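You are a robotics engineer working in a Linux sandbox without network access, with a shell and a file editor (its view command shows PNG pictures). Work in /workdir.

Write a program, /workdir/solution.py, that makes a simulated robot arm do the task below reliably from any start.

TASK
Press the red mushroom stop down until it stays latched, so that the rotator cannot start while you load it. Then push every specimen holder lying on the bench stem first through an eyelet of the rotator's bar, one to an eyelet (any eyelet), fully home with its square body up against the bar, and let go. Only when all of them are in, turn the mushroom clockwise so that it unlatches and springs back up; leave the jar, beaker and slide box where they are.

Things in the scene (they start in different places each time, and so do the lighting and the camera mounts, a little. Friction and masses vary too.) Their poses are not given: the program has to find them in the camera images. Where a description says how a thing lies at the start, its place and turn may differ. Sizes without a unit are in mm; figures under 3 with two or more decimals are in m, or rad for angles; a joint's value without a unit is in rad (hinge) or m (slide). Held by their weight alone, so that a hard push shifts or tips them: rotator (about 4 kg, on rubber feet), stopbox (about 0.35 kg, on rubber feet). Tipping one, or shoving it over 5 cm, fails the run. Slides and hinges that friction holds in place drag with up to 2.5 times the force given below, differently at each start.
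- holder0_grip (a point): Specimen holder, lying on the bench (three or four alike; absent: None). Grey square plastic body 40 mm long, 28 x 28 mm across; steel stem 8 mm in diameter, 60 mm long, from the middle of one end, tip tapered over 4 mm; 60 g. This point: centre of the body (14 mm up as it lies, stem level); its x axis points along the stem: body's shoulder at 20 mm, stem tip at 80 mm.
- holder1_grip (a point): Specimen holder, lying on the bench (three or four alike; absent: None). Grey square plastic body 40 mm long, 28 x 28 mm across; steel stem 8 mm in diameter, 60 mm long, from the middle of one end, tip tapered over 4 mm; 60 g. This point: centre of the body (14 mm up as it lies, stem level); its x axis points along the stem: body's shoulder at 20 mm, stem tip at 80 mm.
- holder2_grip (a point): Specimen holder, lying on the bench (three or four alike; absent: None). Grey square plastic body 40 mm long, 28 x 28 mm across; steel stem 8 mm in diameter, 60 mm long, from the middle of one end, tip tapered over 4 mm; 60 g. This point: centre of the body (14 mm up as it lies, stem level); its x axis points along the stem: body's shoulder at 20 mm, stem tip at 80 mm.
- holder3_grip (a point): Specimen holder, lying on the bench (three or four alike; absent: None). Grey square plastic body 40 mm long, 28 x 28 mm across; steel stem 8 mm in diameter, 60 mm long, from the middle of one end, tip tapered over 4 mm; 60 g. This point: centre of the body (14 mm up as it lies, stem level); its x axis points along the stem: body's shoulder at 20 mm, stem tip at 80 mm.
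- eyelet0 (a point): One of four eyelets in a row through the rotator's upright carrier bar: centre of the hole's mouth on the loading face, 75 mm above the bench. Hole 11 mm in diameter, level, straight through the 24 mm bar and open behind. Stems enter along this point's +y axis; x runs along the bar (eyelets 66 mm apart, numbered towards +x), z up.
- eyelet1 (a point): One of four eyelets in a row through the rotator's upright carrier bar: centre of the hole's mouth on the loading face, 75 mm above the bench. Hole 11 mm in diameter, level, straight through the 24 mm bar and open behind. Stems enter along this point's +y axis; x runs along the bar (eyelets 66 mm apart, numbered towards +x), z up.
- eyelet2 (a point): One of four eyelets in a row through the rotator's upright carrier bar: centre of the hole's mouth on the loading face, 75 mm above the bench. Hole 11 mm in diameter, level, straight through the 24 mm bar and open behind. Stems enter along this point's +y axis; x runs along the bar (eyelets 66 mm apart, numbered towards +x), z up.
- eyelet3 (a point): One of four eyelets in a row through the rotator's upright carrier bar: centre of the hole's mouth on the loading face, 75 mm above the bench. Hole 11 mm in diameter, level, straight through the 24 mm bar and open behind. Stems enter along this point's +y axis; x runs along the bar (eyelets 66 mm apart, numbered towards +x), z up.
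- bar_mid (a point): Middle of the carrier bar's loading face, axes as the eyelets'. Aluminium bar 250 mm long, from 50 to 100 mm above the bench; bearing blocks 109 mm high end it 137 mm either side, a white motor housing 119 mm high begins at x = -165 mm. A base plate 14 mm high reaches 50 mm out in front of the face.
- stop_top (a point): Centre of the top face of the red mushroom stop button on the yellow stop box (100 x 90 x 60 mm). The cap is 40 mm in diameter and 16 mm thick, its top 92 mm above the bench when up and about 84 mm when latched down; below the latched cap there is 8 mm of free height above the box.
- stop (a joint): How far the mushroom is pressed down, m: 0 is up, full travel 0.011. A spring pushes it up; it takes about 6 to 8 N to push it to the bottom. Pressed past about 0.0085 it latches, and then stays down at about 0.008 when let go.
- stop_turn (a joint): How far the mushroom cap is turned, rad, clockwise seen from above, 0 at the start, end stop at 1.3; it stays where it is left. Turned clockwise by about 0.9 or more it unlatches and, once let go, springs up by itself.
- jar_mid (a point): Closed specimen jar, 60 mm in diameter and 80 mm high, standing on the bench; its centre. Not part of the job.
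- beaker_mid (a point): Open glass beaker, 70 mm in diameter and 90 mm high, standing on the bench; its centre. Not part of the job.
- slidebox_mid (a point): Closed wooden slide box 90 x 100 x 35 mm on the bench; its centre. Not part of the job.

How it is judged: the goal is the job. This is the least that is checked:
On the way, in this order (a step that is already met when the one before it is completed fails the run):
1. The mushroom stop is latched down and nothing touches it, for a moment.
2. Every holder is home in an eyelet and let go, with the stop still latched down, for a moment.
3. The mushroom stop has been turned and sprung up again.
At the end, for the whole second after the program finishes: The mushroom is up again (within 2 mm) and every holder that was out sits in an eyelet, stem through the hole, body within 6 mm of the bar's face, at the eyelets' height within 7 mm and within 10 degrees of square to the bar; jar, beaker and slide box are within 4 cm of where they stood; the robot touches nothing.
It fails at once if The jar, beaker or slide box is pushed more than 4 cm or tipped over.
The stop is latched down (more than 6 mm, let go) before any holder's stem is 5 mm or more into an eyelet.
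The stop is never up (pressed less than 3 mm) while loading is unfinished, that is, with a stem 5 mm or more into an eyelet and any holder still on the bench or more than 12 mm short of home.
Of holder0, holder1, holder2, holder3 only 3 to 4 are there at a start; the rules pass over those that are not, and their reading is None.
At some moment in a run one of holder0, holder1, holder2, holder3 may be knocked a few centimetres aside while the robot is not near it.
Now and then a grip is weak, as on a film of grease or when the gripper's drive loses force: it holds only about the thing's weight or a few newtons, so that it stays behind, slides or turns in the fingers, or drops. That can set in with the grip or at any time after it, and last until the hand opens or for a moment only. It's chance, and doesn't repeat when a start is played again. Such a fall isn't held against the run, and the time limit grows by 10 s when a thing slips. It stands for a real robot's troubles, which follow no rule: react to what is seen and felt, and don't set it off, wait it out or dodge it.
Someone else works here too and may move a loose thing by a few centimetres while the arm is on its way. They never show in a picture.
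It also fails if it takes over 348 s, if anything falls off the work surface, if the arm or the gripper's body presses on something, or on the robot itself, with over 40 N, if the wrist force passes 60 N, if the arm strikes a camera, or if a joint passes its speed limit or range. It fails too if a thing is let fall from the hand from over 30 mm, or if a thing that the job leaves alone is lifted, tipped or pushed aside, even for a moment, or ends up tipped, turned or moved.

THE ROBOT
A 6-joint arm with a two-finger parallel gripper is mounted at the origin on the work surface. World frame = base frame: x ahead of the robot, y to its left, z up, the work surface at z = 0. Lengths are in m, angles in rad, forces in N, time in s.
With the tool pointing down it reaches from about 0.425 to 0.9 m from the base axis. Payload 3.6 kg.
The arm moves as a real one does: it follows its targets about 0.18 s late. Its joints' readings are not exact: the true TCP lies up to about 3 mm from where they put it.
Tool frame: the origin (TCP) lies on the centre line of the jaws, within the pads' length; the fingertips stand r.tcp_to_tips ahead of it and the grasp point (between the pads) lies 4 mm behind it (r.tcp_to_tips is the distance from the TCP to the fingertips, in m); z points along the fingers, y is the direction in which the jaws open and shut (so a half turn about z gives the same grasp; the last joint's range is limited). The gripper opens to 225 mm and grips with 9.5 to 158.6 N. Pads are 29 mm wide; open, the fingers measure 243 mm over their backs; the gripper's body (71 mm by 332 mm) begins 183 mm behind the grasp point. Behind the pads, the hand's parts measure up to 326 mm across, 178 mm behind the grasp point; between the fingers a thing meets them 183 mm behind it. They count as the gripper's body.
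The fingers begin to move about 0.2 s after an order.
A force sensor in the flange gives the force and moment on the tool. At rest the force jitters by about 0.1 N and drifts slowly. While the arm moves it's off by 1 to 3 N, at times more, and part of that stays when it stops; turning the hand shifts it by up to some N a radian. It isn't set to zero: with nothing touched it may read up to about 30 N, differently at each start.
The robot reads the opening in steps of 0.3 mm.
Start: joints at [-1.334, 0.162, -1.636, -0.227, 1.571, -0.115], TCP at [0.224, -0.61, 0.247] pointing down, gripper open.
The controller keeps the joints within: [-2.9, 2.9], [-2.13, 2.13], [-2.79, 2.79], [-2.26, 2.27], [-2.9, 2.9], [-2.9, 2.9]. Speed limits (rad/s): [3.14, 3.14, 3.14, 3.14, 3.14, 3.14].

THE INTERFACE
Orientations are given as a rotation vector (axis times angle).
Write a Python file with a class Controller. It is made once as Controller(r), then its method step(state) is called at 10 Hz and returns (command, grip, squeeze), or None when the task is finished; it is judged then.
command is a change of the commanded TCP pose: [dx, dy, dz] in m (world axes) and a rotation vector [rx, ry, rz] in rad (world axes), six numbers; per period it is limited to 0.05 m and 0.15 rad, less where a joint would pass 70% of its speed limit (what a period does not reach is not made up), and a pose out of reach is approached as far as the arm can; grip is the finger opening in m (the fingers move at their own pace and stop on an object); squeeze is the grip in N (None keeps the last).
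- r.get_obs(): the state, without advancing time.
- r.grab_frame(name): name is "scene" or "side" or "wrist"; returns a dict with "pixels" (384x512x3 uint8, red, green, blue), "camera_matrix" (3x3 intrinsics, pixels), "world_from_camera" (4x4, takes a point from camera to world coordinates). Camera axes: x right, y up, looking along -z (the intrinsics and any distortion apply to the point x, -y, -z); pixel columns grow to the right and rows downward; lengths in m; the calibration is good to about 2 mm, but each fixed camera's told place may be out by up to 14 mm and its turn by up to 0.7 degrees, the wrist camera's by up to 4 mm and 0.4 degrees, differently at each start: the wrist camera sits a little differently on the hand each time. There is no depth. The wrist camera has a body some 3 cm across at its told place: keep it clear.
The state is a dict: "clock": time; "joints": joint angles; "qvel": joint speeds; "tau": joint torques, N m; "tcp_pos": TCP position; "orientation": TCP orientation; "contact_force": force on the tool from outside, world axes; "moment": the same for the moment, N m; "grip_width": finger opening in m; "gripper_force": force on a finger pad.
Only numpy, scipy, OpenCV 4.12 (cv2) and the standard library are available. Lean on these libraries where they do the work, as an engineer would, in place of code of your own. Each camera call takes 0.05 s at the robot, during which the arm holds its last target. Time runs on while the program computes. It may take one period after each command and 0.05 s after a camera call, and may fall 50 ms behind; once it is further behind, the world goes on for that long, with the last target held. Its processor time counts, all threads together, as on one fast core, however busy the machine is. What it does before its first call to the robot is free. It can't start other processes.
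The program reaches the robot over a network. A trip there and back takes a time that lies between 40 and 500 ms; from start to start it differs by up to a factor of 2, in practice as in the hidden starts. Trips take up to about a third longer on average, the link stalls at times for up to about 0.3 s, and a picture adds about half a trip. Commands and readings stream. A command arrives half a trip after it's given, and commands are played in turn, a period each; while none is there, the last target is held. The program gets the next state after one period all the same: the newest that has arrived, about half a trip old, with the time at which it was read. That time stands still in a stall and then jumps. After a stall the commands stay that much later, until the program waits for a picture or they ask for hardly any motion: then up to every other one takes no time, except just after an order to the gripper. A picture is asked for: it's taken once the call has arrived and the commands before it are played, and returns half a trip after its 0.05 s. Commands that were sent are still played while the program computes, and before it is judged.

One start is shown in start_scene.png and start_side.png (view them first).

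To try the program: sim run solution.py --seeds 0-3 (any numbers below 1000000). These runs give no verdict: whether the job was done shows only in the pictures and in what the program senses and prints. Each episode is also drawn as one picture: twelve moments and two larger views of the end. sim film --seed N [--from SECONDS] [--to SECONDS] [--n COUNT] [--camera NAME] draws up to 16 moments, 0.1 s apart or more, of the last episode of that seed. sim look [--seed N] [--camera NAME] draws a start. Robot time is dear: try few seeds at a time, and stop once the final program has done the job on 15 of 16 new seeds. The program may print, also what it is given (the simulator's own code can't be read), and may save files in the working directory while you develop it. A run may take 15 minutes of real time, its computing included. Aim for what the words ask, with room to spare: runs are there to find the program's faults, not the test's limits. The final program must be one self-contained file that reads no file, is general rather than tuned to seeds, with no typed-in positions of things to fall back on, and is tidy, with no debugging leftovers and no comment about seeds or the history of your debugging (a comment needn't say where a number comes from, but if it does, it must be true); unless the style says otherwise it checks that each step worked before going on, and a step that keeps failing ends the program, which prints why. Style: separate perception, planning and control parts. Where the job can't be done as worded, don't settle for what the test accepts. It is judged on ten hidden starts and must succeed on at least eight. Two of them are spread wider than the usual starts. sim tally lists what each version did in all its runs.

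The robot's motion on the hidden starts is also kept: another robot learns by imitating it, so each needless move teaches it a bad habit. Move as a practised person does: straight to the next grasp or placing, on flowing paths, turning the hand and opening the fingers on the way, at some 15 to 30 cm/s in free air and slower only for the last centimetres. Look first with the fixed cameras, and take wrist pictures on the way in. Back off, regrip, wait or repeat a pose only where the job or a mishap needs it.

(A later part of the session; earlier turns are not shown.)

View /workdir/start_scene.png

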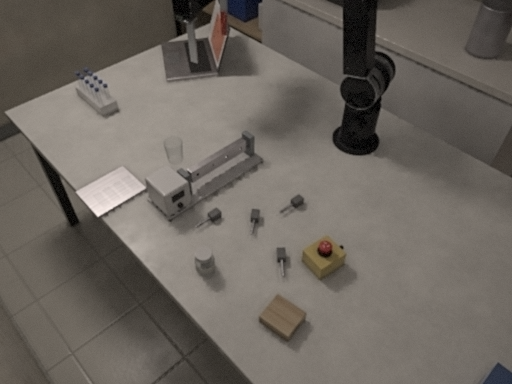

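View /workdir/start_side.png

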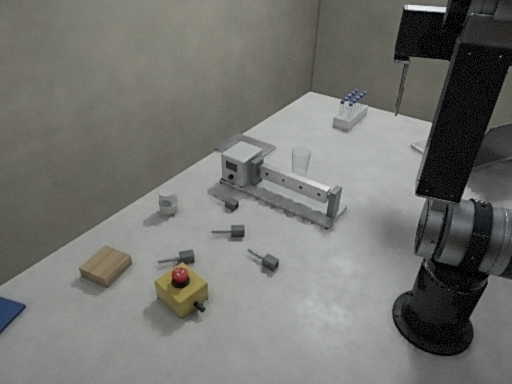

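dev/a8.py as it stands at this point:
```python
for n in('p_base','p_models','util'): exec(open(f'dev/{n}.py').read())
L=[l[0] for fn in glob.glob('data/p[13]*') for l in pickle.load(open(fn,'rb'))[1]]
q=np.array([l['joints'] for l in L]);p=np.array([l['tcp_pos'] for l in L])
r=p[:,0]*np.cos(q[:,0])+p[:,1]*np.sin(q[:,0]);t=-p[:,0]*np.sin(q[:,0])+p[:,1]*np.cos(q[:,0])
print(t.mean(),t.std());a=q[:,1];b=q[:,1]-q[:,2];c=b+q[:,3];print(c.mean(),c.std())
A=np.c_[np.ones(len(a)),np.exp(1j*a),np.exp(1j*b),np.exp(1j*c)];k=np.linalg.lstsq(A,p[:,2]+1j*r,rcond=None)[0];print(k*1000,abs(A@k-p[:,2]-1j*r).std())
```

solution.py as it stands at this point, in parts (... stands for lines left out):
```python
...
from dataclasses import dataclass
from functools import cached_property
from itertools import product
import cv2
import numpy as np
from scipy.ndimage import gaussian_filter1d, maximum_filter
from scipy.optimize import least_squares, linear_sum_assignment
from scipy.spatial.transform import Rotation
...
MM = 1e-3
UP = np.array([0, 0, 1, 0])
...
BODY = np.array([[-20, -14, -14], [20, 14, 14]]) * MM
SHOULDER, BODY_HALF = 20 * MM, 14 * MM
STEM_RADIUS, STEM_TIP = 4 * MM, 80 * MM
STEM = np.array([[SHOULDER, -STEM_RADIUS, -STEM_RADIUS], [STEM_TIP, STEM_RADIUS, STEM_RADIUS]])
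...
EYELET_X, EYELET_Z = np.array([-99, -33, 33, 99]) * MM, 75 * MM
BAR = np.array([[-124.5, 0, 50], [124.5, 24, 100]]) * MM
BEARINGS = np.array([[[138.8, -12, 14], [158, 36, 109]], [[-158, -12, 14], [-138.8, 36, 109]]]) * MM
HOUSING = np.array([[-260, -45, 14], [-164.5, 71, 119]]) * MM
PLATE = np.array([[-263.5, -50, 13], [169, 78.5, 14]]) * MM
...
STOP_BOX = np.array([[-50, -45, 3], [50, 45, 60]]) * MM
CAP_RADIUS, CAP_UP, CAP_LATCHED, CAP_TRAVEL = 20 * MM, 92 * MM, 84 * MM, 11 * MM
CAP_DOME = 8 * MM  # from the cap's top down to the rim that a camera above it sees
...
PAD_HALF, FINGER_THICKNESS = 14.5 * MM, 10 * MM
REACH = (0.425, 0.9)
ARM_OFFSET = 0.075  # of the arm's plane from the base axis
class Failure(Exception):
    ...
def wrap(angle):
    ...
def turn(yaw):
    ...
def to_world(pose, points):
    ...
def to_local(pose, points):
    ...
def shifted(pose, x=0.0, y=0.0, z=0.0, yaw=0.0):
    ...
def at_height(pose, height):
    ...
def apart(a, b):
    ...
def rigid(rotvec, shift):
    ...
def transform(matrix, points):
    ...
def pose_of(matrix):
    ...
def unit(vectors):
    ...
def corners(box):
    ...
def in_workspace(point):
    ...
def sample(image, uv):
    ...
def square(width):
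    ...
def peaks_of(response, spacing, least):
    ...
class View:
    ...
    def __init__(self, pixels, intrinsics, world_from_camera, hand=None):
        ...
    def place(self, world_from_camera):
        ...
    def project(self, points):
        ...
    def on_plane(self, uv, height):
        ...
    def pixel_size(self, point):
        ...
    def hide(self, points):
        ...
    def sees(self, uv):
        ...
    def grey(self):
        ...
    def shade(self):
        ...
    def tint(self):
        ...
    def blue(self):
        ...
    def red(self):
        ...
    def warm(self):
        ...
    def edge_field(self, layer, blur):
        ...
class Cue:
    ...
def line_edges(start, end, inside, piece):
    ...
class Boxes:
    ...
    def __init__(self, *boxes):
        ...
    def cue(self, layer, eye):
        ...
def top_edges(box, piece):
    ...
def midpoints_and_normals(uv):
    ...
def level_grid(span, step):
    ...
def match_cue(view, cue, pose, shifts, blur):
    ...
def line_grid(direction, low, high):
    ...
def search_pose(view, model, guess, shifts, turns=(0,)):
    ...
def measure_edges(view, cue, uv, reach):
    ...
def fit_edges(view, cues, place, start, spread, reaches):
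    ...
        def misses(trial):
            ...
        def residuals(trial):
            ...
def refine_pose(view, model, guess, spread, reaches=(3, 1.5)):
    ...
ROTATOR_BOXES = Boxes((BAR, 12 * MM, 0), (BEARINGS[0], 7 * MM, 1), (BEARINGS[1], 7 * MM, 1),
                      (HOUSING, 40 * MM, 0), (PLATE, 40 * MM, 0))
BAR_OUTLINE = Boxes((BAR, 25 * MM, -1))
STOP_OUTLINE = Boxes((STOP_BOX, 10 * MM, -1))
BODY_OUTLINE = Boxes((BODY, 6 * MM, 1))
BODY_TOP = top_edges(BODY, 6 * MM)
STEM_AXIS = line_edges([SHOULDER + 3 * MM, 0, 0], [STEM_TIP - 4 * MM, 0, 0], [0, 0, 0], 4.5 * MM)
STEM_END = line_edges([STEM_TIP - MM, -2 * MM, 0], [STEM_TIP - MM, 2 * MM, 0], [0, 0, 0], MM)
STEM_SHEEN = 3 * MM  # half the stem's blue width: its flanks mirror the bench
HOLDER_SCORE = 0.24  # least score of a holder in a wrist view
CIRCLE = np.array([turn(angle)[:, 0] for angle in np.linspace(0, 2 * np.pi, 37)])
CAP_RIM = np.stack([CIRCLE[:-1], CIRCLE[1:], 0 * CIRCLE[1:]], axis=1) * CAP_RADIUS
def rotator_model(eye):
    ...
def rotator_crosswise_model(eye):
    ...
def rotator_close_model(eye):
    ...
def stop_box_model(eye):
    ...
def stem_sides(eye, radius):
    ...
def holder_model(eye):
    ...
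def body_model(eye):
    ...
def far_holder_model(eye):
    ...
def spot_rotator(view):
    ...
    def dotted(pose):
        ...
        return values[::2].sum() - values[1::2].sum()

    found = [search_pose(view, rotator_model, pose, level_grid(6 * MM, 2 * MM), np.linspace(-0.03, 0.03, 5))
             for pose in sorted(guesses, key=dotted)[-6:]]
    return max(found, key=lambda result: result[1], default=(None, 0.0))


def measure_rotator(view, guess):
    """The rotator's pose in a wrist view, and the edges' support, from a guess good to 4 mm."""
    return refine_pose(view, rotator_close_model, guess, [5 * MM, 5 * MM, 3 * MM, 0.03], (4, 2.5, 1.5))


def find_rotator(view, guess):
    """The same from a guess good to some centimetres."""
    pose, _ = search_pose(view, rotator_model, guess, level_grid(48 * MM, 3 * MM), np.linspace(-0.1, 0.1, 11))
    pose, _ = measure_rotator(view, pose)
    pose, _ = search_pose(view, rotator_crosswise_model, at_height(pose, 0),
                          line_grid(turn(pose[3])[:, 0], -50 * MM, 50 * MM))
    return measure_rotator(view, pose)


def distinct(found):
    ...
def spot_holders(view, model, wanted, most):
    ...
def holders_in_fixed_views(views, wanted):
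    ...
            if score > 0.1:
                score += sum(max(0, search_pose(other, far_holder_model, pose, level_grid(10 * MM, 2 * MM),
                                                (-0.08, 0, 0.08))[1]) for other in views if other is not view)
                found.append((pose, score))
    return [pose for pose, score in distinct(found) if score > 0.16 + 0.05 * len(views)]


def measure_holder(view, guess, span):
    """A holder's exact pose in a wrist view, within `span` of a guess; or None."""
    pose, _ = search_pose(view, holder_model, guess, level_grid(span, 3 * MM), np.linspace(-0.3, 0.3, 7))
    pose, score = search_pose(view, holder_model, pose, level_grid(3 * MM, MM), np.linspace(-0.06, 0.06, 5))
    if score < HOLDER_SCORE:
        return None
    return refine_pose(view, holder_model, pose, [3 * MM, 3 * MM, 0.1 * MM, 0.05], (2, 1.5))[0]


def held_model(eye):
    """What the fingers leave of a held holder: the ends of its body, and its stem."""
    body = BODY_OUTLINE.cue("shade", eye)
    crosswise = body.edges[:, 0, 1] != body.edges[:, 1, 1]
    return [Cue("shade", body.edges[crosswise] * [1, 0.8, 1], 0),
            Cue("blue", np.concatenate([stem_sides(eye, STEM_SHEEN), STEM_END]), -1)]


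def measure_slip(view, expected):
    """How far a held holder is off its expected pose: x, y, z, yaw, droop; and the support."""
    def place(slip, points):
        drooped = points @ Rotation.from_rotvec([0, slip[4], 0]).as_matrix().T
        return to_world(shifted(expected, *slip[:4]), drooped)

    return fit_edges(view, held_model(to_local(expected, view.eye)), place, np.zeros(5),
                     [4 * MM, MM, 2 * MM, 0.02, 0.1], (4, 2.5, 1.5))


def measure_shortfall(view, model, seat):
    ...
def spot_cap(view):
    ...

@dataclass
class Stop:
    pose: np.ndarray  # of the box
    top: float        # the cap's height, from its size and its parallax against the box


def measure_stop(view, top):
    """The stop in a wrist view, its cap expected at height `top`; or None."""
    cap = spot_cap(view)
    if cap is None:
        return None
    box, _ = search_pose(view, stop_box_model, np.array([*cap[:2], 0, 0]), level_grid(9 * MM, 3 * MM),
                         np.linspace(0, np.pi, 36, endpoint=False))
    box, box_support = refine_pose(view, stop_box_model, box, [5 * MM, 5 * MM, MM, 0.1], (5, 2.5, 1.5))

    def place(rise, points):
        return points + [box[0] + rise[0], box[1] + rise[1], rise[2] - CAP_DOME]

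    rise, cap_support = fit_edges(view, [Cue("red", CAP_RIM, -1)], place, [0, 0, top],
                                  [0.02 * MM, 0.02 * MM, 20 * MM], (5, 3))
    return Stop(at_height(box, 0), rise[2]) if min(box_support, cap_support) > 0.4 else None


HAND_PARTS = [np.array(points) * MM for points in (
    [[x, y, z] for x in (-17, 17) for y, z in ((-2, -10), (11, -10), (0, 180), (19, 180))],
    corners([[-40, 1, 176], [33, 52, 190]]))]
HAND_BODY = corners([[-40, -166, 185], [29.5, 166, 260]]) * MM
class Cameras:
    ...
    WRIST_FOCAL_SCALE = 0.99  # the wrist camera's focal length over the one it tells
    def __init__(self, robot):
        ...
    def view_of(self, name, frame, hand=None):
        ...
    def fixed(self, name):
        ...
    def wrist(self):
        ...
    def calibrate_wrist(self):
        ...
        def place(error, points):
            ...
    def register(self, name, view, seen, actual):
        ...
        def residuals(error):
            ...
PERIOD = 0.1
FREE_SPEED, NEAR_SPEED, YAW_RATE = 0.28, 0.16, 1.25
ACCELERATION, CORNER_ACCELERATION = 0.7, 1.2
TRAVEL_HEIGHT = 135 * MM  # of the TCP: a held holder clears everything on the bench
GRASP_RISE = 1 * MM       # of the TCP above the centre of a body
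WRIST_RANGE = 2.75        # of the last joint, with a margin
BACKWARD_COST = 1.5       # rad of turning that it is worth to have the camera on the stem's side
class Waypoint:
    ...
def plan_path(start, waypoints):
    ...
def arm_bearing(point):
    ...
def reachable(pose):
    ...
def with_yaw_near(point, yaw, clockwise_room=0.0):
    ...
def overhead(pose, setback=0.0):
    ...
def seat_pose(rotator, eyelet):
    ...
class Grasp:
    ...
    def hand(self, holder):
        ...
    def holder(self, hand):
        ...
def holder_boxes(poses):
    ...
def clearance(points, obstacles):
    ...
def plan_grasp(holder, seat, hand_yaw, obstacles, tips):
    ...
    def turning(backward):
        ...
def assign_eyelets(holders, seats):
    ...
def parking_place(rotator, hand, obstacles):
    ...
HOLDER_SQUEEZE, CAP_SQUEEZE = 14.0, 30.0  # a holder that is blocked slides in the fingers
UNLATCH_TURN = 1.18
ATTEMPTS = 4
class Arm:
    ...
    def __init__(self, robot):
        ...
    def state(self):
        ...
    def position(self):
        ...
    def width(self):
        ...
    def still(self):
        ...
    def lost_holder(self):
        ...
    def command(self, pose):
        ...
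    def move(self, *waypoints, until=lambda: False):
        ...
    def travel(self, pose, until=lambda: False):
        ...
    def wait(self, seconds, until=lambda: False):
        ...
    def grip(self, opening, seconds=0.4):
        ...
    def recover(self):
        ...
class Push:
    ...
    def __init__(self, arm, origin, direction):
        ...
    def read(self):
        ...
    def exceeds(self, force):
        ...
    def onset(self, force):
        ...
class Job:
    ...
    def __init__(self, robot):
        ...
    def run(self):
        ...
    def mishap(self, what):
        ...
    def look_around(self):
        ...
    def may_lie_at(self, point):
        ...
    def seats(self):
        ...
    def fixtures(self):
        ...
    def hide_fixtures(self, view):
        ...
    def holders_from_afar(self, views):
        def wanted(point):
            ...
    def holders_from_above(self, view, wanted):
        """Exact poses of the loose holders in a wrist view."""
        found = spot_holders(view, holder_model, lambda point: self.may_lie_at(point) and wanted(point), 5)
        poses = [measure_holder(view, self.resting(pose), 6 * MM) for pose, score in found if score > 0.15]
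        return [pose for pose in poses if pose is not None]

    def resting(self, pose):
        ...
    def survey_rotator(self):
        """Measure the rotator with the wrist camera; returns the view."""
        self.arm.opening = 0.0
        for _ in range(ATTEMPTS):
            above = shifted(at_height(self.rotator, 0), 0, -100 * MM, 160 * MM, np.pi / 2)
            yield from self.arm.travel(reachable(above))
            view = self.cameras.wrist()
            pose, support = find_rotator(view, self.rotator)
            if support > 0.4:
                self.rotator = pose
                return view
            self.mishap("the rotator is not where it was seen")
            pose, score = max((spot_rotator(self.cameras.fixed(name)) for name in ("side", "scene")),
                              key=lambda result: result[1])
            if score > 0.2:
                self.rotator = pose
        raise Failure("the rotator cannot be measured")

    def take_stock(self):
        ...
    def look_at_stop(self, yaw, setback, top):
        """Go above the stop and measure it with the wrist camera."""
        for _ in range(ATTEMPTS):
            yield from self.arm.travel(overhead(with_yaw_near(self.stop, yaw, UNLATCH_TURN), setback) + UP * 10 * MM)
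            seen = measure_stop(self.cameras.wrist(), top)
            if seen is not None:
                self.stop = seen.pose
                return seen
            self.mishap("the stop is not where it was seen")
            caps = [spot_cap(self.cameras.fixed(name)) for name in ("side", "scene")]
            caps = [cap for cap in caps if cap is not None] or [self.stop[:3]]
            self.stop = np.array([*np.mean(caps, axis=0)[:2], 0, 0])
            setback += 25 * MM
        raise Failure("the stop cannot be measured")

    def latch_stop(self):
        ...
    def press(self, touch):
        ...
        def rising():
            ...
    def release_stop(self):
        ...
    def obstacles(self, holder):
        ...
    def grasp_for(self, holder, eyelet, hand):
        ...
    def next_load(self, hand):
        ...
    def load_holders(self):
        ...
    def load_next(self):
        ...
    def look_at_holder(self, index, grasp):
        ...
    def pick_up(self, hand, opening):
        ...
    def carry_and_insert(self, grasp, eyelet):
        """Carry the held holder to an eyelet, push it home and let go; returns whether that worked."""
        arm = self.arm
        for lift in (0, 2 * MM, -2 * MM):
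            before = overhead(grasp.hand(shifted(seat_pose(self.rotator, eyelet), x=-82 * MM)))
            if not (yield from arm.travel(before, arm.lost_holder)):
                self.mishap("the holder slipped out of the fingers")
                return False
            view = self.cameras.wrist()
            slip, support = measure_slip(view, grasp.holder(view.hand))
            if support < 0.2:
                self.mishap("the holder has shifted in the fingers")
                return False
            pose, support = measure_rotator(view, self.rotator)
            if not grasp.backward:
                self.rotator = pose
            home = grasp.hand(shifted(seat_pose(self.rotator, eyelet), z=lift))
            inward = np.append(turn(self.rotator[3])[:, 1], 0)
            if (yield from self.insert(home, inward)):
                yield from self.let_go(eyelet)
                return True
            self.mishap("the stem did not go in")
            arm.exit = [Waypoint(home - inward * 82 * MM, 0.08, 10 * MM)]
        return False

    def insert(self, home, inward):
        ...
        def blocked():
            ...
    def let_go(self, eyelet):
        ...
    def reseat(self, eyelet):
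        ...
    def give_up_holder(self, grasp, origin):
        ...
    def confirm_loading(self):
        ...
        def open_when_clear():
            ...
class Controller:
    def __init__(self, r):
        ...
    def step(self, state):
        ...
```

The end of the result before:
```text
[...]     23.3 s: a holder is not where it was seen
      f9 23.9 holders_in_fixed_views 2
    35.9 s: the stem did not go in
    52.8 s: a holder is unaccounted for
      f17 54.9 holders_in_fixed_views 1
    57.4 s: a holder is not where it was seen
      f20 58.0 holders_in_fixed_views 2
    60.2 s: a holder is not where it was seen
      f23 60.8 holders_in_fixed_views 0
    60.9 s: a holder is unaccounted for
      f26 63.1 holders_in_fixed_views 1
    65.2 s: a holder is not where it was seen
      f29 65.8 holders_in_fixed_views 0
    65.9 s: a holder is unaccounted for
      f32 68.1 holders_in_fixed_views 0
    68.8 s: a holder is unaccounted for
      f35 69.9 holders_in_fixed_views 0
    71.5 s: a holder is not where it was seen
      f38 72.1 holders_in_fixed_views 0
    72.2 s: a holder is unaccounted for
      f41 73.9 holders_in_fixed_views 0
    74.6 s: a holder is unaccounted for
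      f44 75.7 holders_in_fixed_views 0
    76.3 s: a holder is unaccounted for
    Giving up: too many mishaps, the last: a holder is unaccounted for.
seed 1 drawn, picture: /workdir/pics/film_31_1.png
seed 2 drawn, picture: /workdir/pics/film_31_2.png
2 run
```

View /workdir/pics/film_31_1.png

```bash
cd /workdir; cat > dev/ev.py <<'E'
for n in('part1','part2','util'): exec(open(f'dev/{n}.py').read())
np.set_printoptions(precision=1)
for s in sys.argv[1:]:
    fr,log,ev,P=pickle.load(open(f'data/run{s}.pkl','rb'));print('== seed',s)
    for n,i,a,o in ev:
        if n=='find_rotator': print(i,n,o[0]*1000,round(o[1],2))
        if n=='measure_rotator' and not any(e[0]=='find_rotator' and e[1]==i for e in ev): print(i,n,to_local(a[0],o[0][:3])*1000,round((o[0][3]-a[0][3])*1000,1),round(o[1],2))
        if n=='measure_slip': print(i,n,o[0]*1000,np.round(o[1],2))
        if n=='measure_stop': print(i,n,o and (o['pose']*1000,round(float(o['top']*1000),1)))
        if n=='measure_holder': print(i,n,a[0]*1000,None if o is None else (o-a[0])*1000)
    for t,o,d,h in P:
        h=[x for k,x in enumerate(h) if (k==0 or x!=h[k-1]) and x[0]>-.008];print('push %.1f:'%t,' '.join('%.1f/%.1f'%(a*1000,b) for a,b in h))
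E
cat > dev/fr.py <<'E'
import pickle,sys,cv2,numpy as np
fr=pickle.load(open(f'data/run{sys.argv[1]}.pkl','rb'))[0]
I=[int(a) for a in sys.argv[2:]] or [i for i,f in enumerate(fr) if f['name']=='wrist'][1:17]
ims=[cv2.putText(fr[i]['pixels'][...,::-1].copy(),'%d %.1f'%(i,fr[i]['obs']['clock']),(5,370),0,.7,(0,255,255),2) for i in I]
n=4 if len(ims)>6 else 2
while len(ims)%n: ims.append(ims[0]*0)
m=np.vstack([np.hstack(ims[i:i+n]) for i in range(0,len(ims),n)])
cv2.imwrite('m.png',m if n==4 else cv2.resize(m,None,fx=1.8,fy=1.8,interpolation=cv2.INTER_CUBIC))
E
python3 dev/ev.py 1 2; python3 dev/fr.py 2
```

View /workdir/m.png

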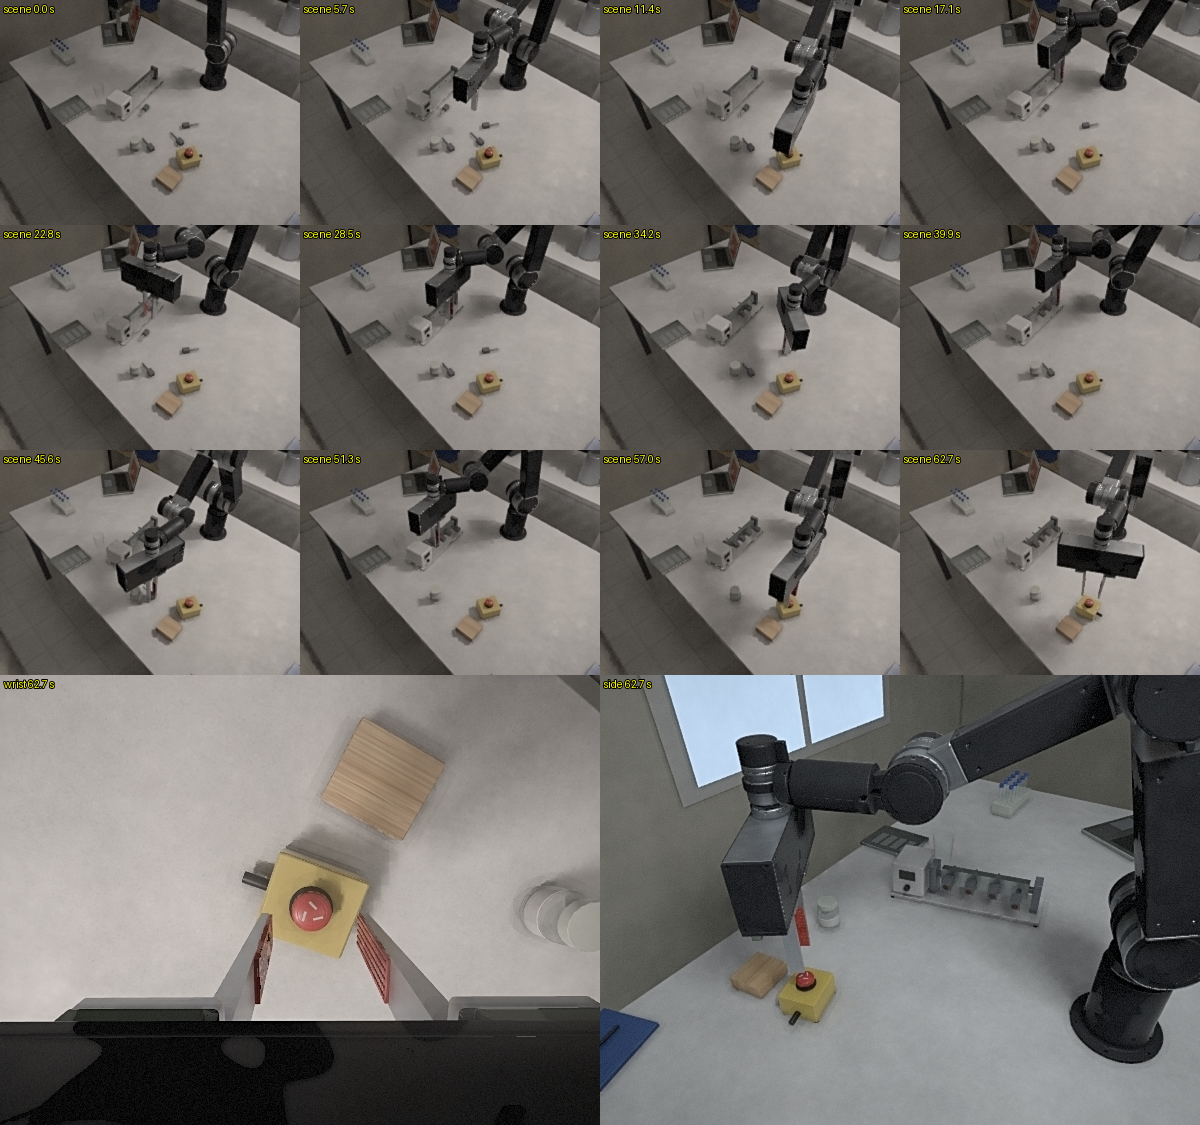

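```text
== seed 1
3 find_rotator [  426.7  -240.5    -1.9 -2905.7] 0.69
4 measure_stop (array([ 600.5,  308.5,    0. , 2704.9]), 91.7)
5 measure_holder [  541.4   208.2    14.  -1757.9] [  3.6  -5.3  -0.  102.6]
6 measure_slip [  0.2   1.6  -3.  -20.3  44.9] 0.5
6 measure_rotator [-0.4 -0.3 -0.2] -0.3 0.64
7 measure_holder [ 512.7 -104.9   14.   224.2] [-2.8 -8.4 -0.  29.6]
8 measure_slip [-1.1  1.6 -4.6 -3.  52.2] 0.57
8 measure_rotator [-0.1  0.7  0.7] -0.5 0.71
9 measure_holder [ 443.   153.    14.  2543.3] [-8.9 -6.  -0.  21.2]
10 measure_slip [  -0.3   -1.5   -1.7   -9.9 -124.4] 0.69
10 measure_rotator [ 1.5 -2.9  1.9] -5.0 0.42
11 measure_holder [  696.3   129.4    14.  -1697.9] [-8.6 -7.4 -0.  25.1]
12 measure_slip [  -1.9    0.7   -1.9   -2.7 -104.2] 0.63
12 measure_rotator [ 2.8  1.8 -2.2] 9.8 0.53
15 measure_stop (array([ 596.6,  306.7,    0. , 2706.9]), 85.6)
16 measure_stop (array([ 596.6,  308.7,    0. , 1860.5]), 89.0)
push 7.0: -6.2/0.0 -4.7/0.7 -3.5/0.7 -2.3/0.2 -0.9/0.3 -0.0/0.2 1.2/0.2 2.5/5.7 7.9/4.5 9.3/3.6 10.4/5.0 11.3/5.3 11.7/5.6 12.2/5.3 12.2/5.1 12.2/5.4 12.2/5.3 12.3/5.8 12.8/5.5 12.9/10.7 12.9/5.5 11.9/3.5 9.7/3.2 6.9/-0.1 2.6/0.2
push 16.9: -7.2/0.0 -6.7/-0.6 -4.8/0.3 -1.3/-0.3 0.8/0.2 3.6/-0.3 5.6/-0.0 7.6/-0.1 9.8/0.3 15.8/0.4 22.7/0.4 29.7/-0.9 38.8/-1.1 44.0/-1.0 51.8/-1.3 56.2/-0.7 58.2/-0.2 59.3/10.1
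push 26.6: -6.4/0.1 -5.3/0.5 -2.7/0.8 -0.2/-0.3 2.6/-0.4 5.2/-0.0 6.9/-0.5 9.7/0.8 13.1/1.6 20.4/1.2 27.9/0.4 35.7/1.1 43.6/2.0 50.7/1.6 55.4/1.4 58.0/2.0 59.5/2.2 60.5/16.6
push 37.2: -6.8/0.1 -5.5/0.0 -4.6/-0.1 -2.5/0.3 0.8/0.1 3.1/0.4 9.4/0.4 9.9/1.2 11.5/1.5 15.6/0.7 23.4/-0.2 31.1/1.3 38.2/0.7 40.2/0.4 53.1/-1.6 56.0/0.4 58.3/13.1
push 47.4: -6.9/0.0 -6.1/0.4 -3.9/0.1 -2.5/-0.0 1.6/-0.2 4.1/-0.3 6.6/0.4 8.4/0.4 17.6/0.9 25.2/1.3 32.1/-0.3 40.5/0.9 46.9/0.7 52.4/0.8 56.3/0.8 58.7/0.8 59.7/1.3 60.9/0.9 61.2/1.2 62.5/3.6 62.6/14.9
== seed 2
3 find_rotator [ 533.1 -229.9   -2.2 2989.2] 0.68
4 measure_stop (array([ 429.9,  365.4,    0. , 2872.4]), 95.7)
5 measure_holder [425.1 279.2  14.   90. ] [-12.7 -20.9  -0.  -16.8]
6 measure_slip [ -0.8  -1.2  -1.8 -11.  117.5] 0.55
6 measure_rotator [ 0.2  0.2 -0.6] 0.5 0.62
7 measure_holder [504.5  44.6  14.  688.3] None
7 measure_holder [487.2  21.8  14.  688.3] None
10 measure_holder [427.  108.7  14.  471.2] [ -11.2  -22.7   -0.  -107.3]
11 measure_slip [-0.2 -1.3 -1.  -7.8 62.3] 0.47
11 measure_rotator [-0.  -0.8  0.2] -0.2 0.67
12 measure_slip [ -0.3   1.5  -0.3 -23.5 217.3] 0.48
12 measure_rotator [-0.2 -0.2  0.2] 1.6 0.71
13 measure_holder [ 573.9  151.8   14.  -658.3] [-15.1 -18.9  -0.   29.7]
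14 measure_slip [-0.8 -1.3 -1.9 -6.1 31. ] 0.52
14 measure_rotator [-0.2  2.5  0. ] -5.4 0.32
15 find_rotator [ 532.2 -233.2   -2.2 3001. ] 0.79
18 measure_holder [ 475.6   80.7   14.  1039.6] None
18 measure_holder [ 463.8   52.9   14.  1099.6] None
21 measure_holder [ 616.8 -153.3   14.  -912.5] None
24 find_rotator [ 532.2 -233.9   -1.9 2998.1] 0.77
27 measure_holder [  407.3  -205.7    28.  -1129.6] None
30 find_rotator [ 532.5 -233.5   -2.  3000.3] 0.8
30 measure_holder [  571.   -204.8    28.  -1697.9] None
33 find_rotator [ 532.5 -233.8   -2.  3001.5] 0.8
33 measure_holder [  567.9  -207.8    28.  -1697.9] [ -0.5   0.5   0.  -13.5]
36 measure_holder [  567.4  -207.3    28.  -1711.4] None
36 measure_holder [  564.2  -201.6    28.  -1667.9] None
39 find_rotator [ 532.4 -233.5   -1.7 3000.9] 0.78
39 measure_holder [  567.3  -206.8    28.  -1757.9] None
42 find_rotator [ 532.3 -233.7   -2.3 3002. ] 0.79
42 measure_holder [  568.6  -205.5    28.  -1697.9] None
push 7.1: -5.9/0.7 -4.3/0.2 -3.0/-0.5 -2.1/0.3 -0.6/0.4 0.8/0.2 1.9/4.8 7.8/3.7 8.3/3.5 10.2/4.5 10.9/4.4 11.6/4.6 11.7/4.5 11.7/4.7 11.7/4.6 11.7/4.6 12.1/5.0 12.6/6.1 12.3/3.9 10.4/3.7 8.0/-0.7 4.9/-0.2
push 16.7: -7.4/0.0 -4.8/0.0 -2.9/1.1 -0.8/1.3 1.0/0.7 2.6/0.9 4.8/1.1 6.6/1.2 9.1/2.4 12.2/3.5 19.7/1.8 20.9/1.8 33.5/0.2 40.3/0.7 49.1/0.4 54.5/0.8 57.5/1.2 59.2/0.5 60.6/0.7 60.8/5.6
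push 30.2: -7.8/0.5 -5.4/0.0 -3.7/0.1 -1.7/-0.5 -0.1/0.2 2.1/0.1 3.6/0.9 5.8/0.5 7.9/0.9 11.1/2.0 17.5/1.2 24.2/0.6 31.4/0.6 40.6/-0.2 47.6/0.0 52.6/-1.2 56.8/-0.3 58.7/-0.3 59.8/-0.2 60.8/1.4 61.1/1.5 62.5/1.7 63.7/1.2
push 38.0: -5.8/0.2 -4.6/3.5 -3.9/7.9 -2.8/8.8 -0.3/-2.1 2.4/-3.1 5.5/-2.6 7.7/-2.5 10.1/-2.4 17.3/-2.3 21.1/-3.7 32.7/-1.8 38.8/-2.6 47.9/-3.5 52.8/-4.0 56.1/10.3 57.4/10.0
push 47.8: -5.7/0.5 -3.5/0.2 -1.5/0.2 0.1/0.4 2.2/-0.1 4.0/-0.3 5.6/0.2 7.4/2.2 10.7/2.3 16.2/0.7 23.6/-0.0 30.3/-0.7 40.2/-0.4 47.8/-0.3 53.4/-0.8 56.0/-0.1 58.7/-0.4 60.0/-0.5 60.7/0.0 62.4/0.2 63.0/6.8
```

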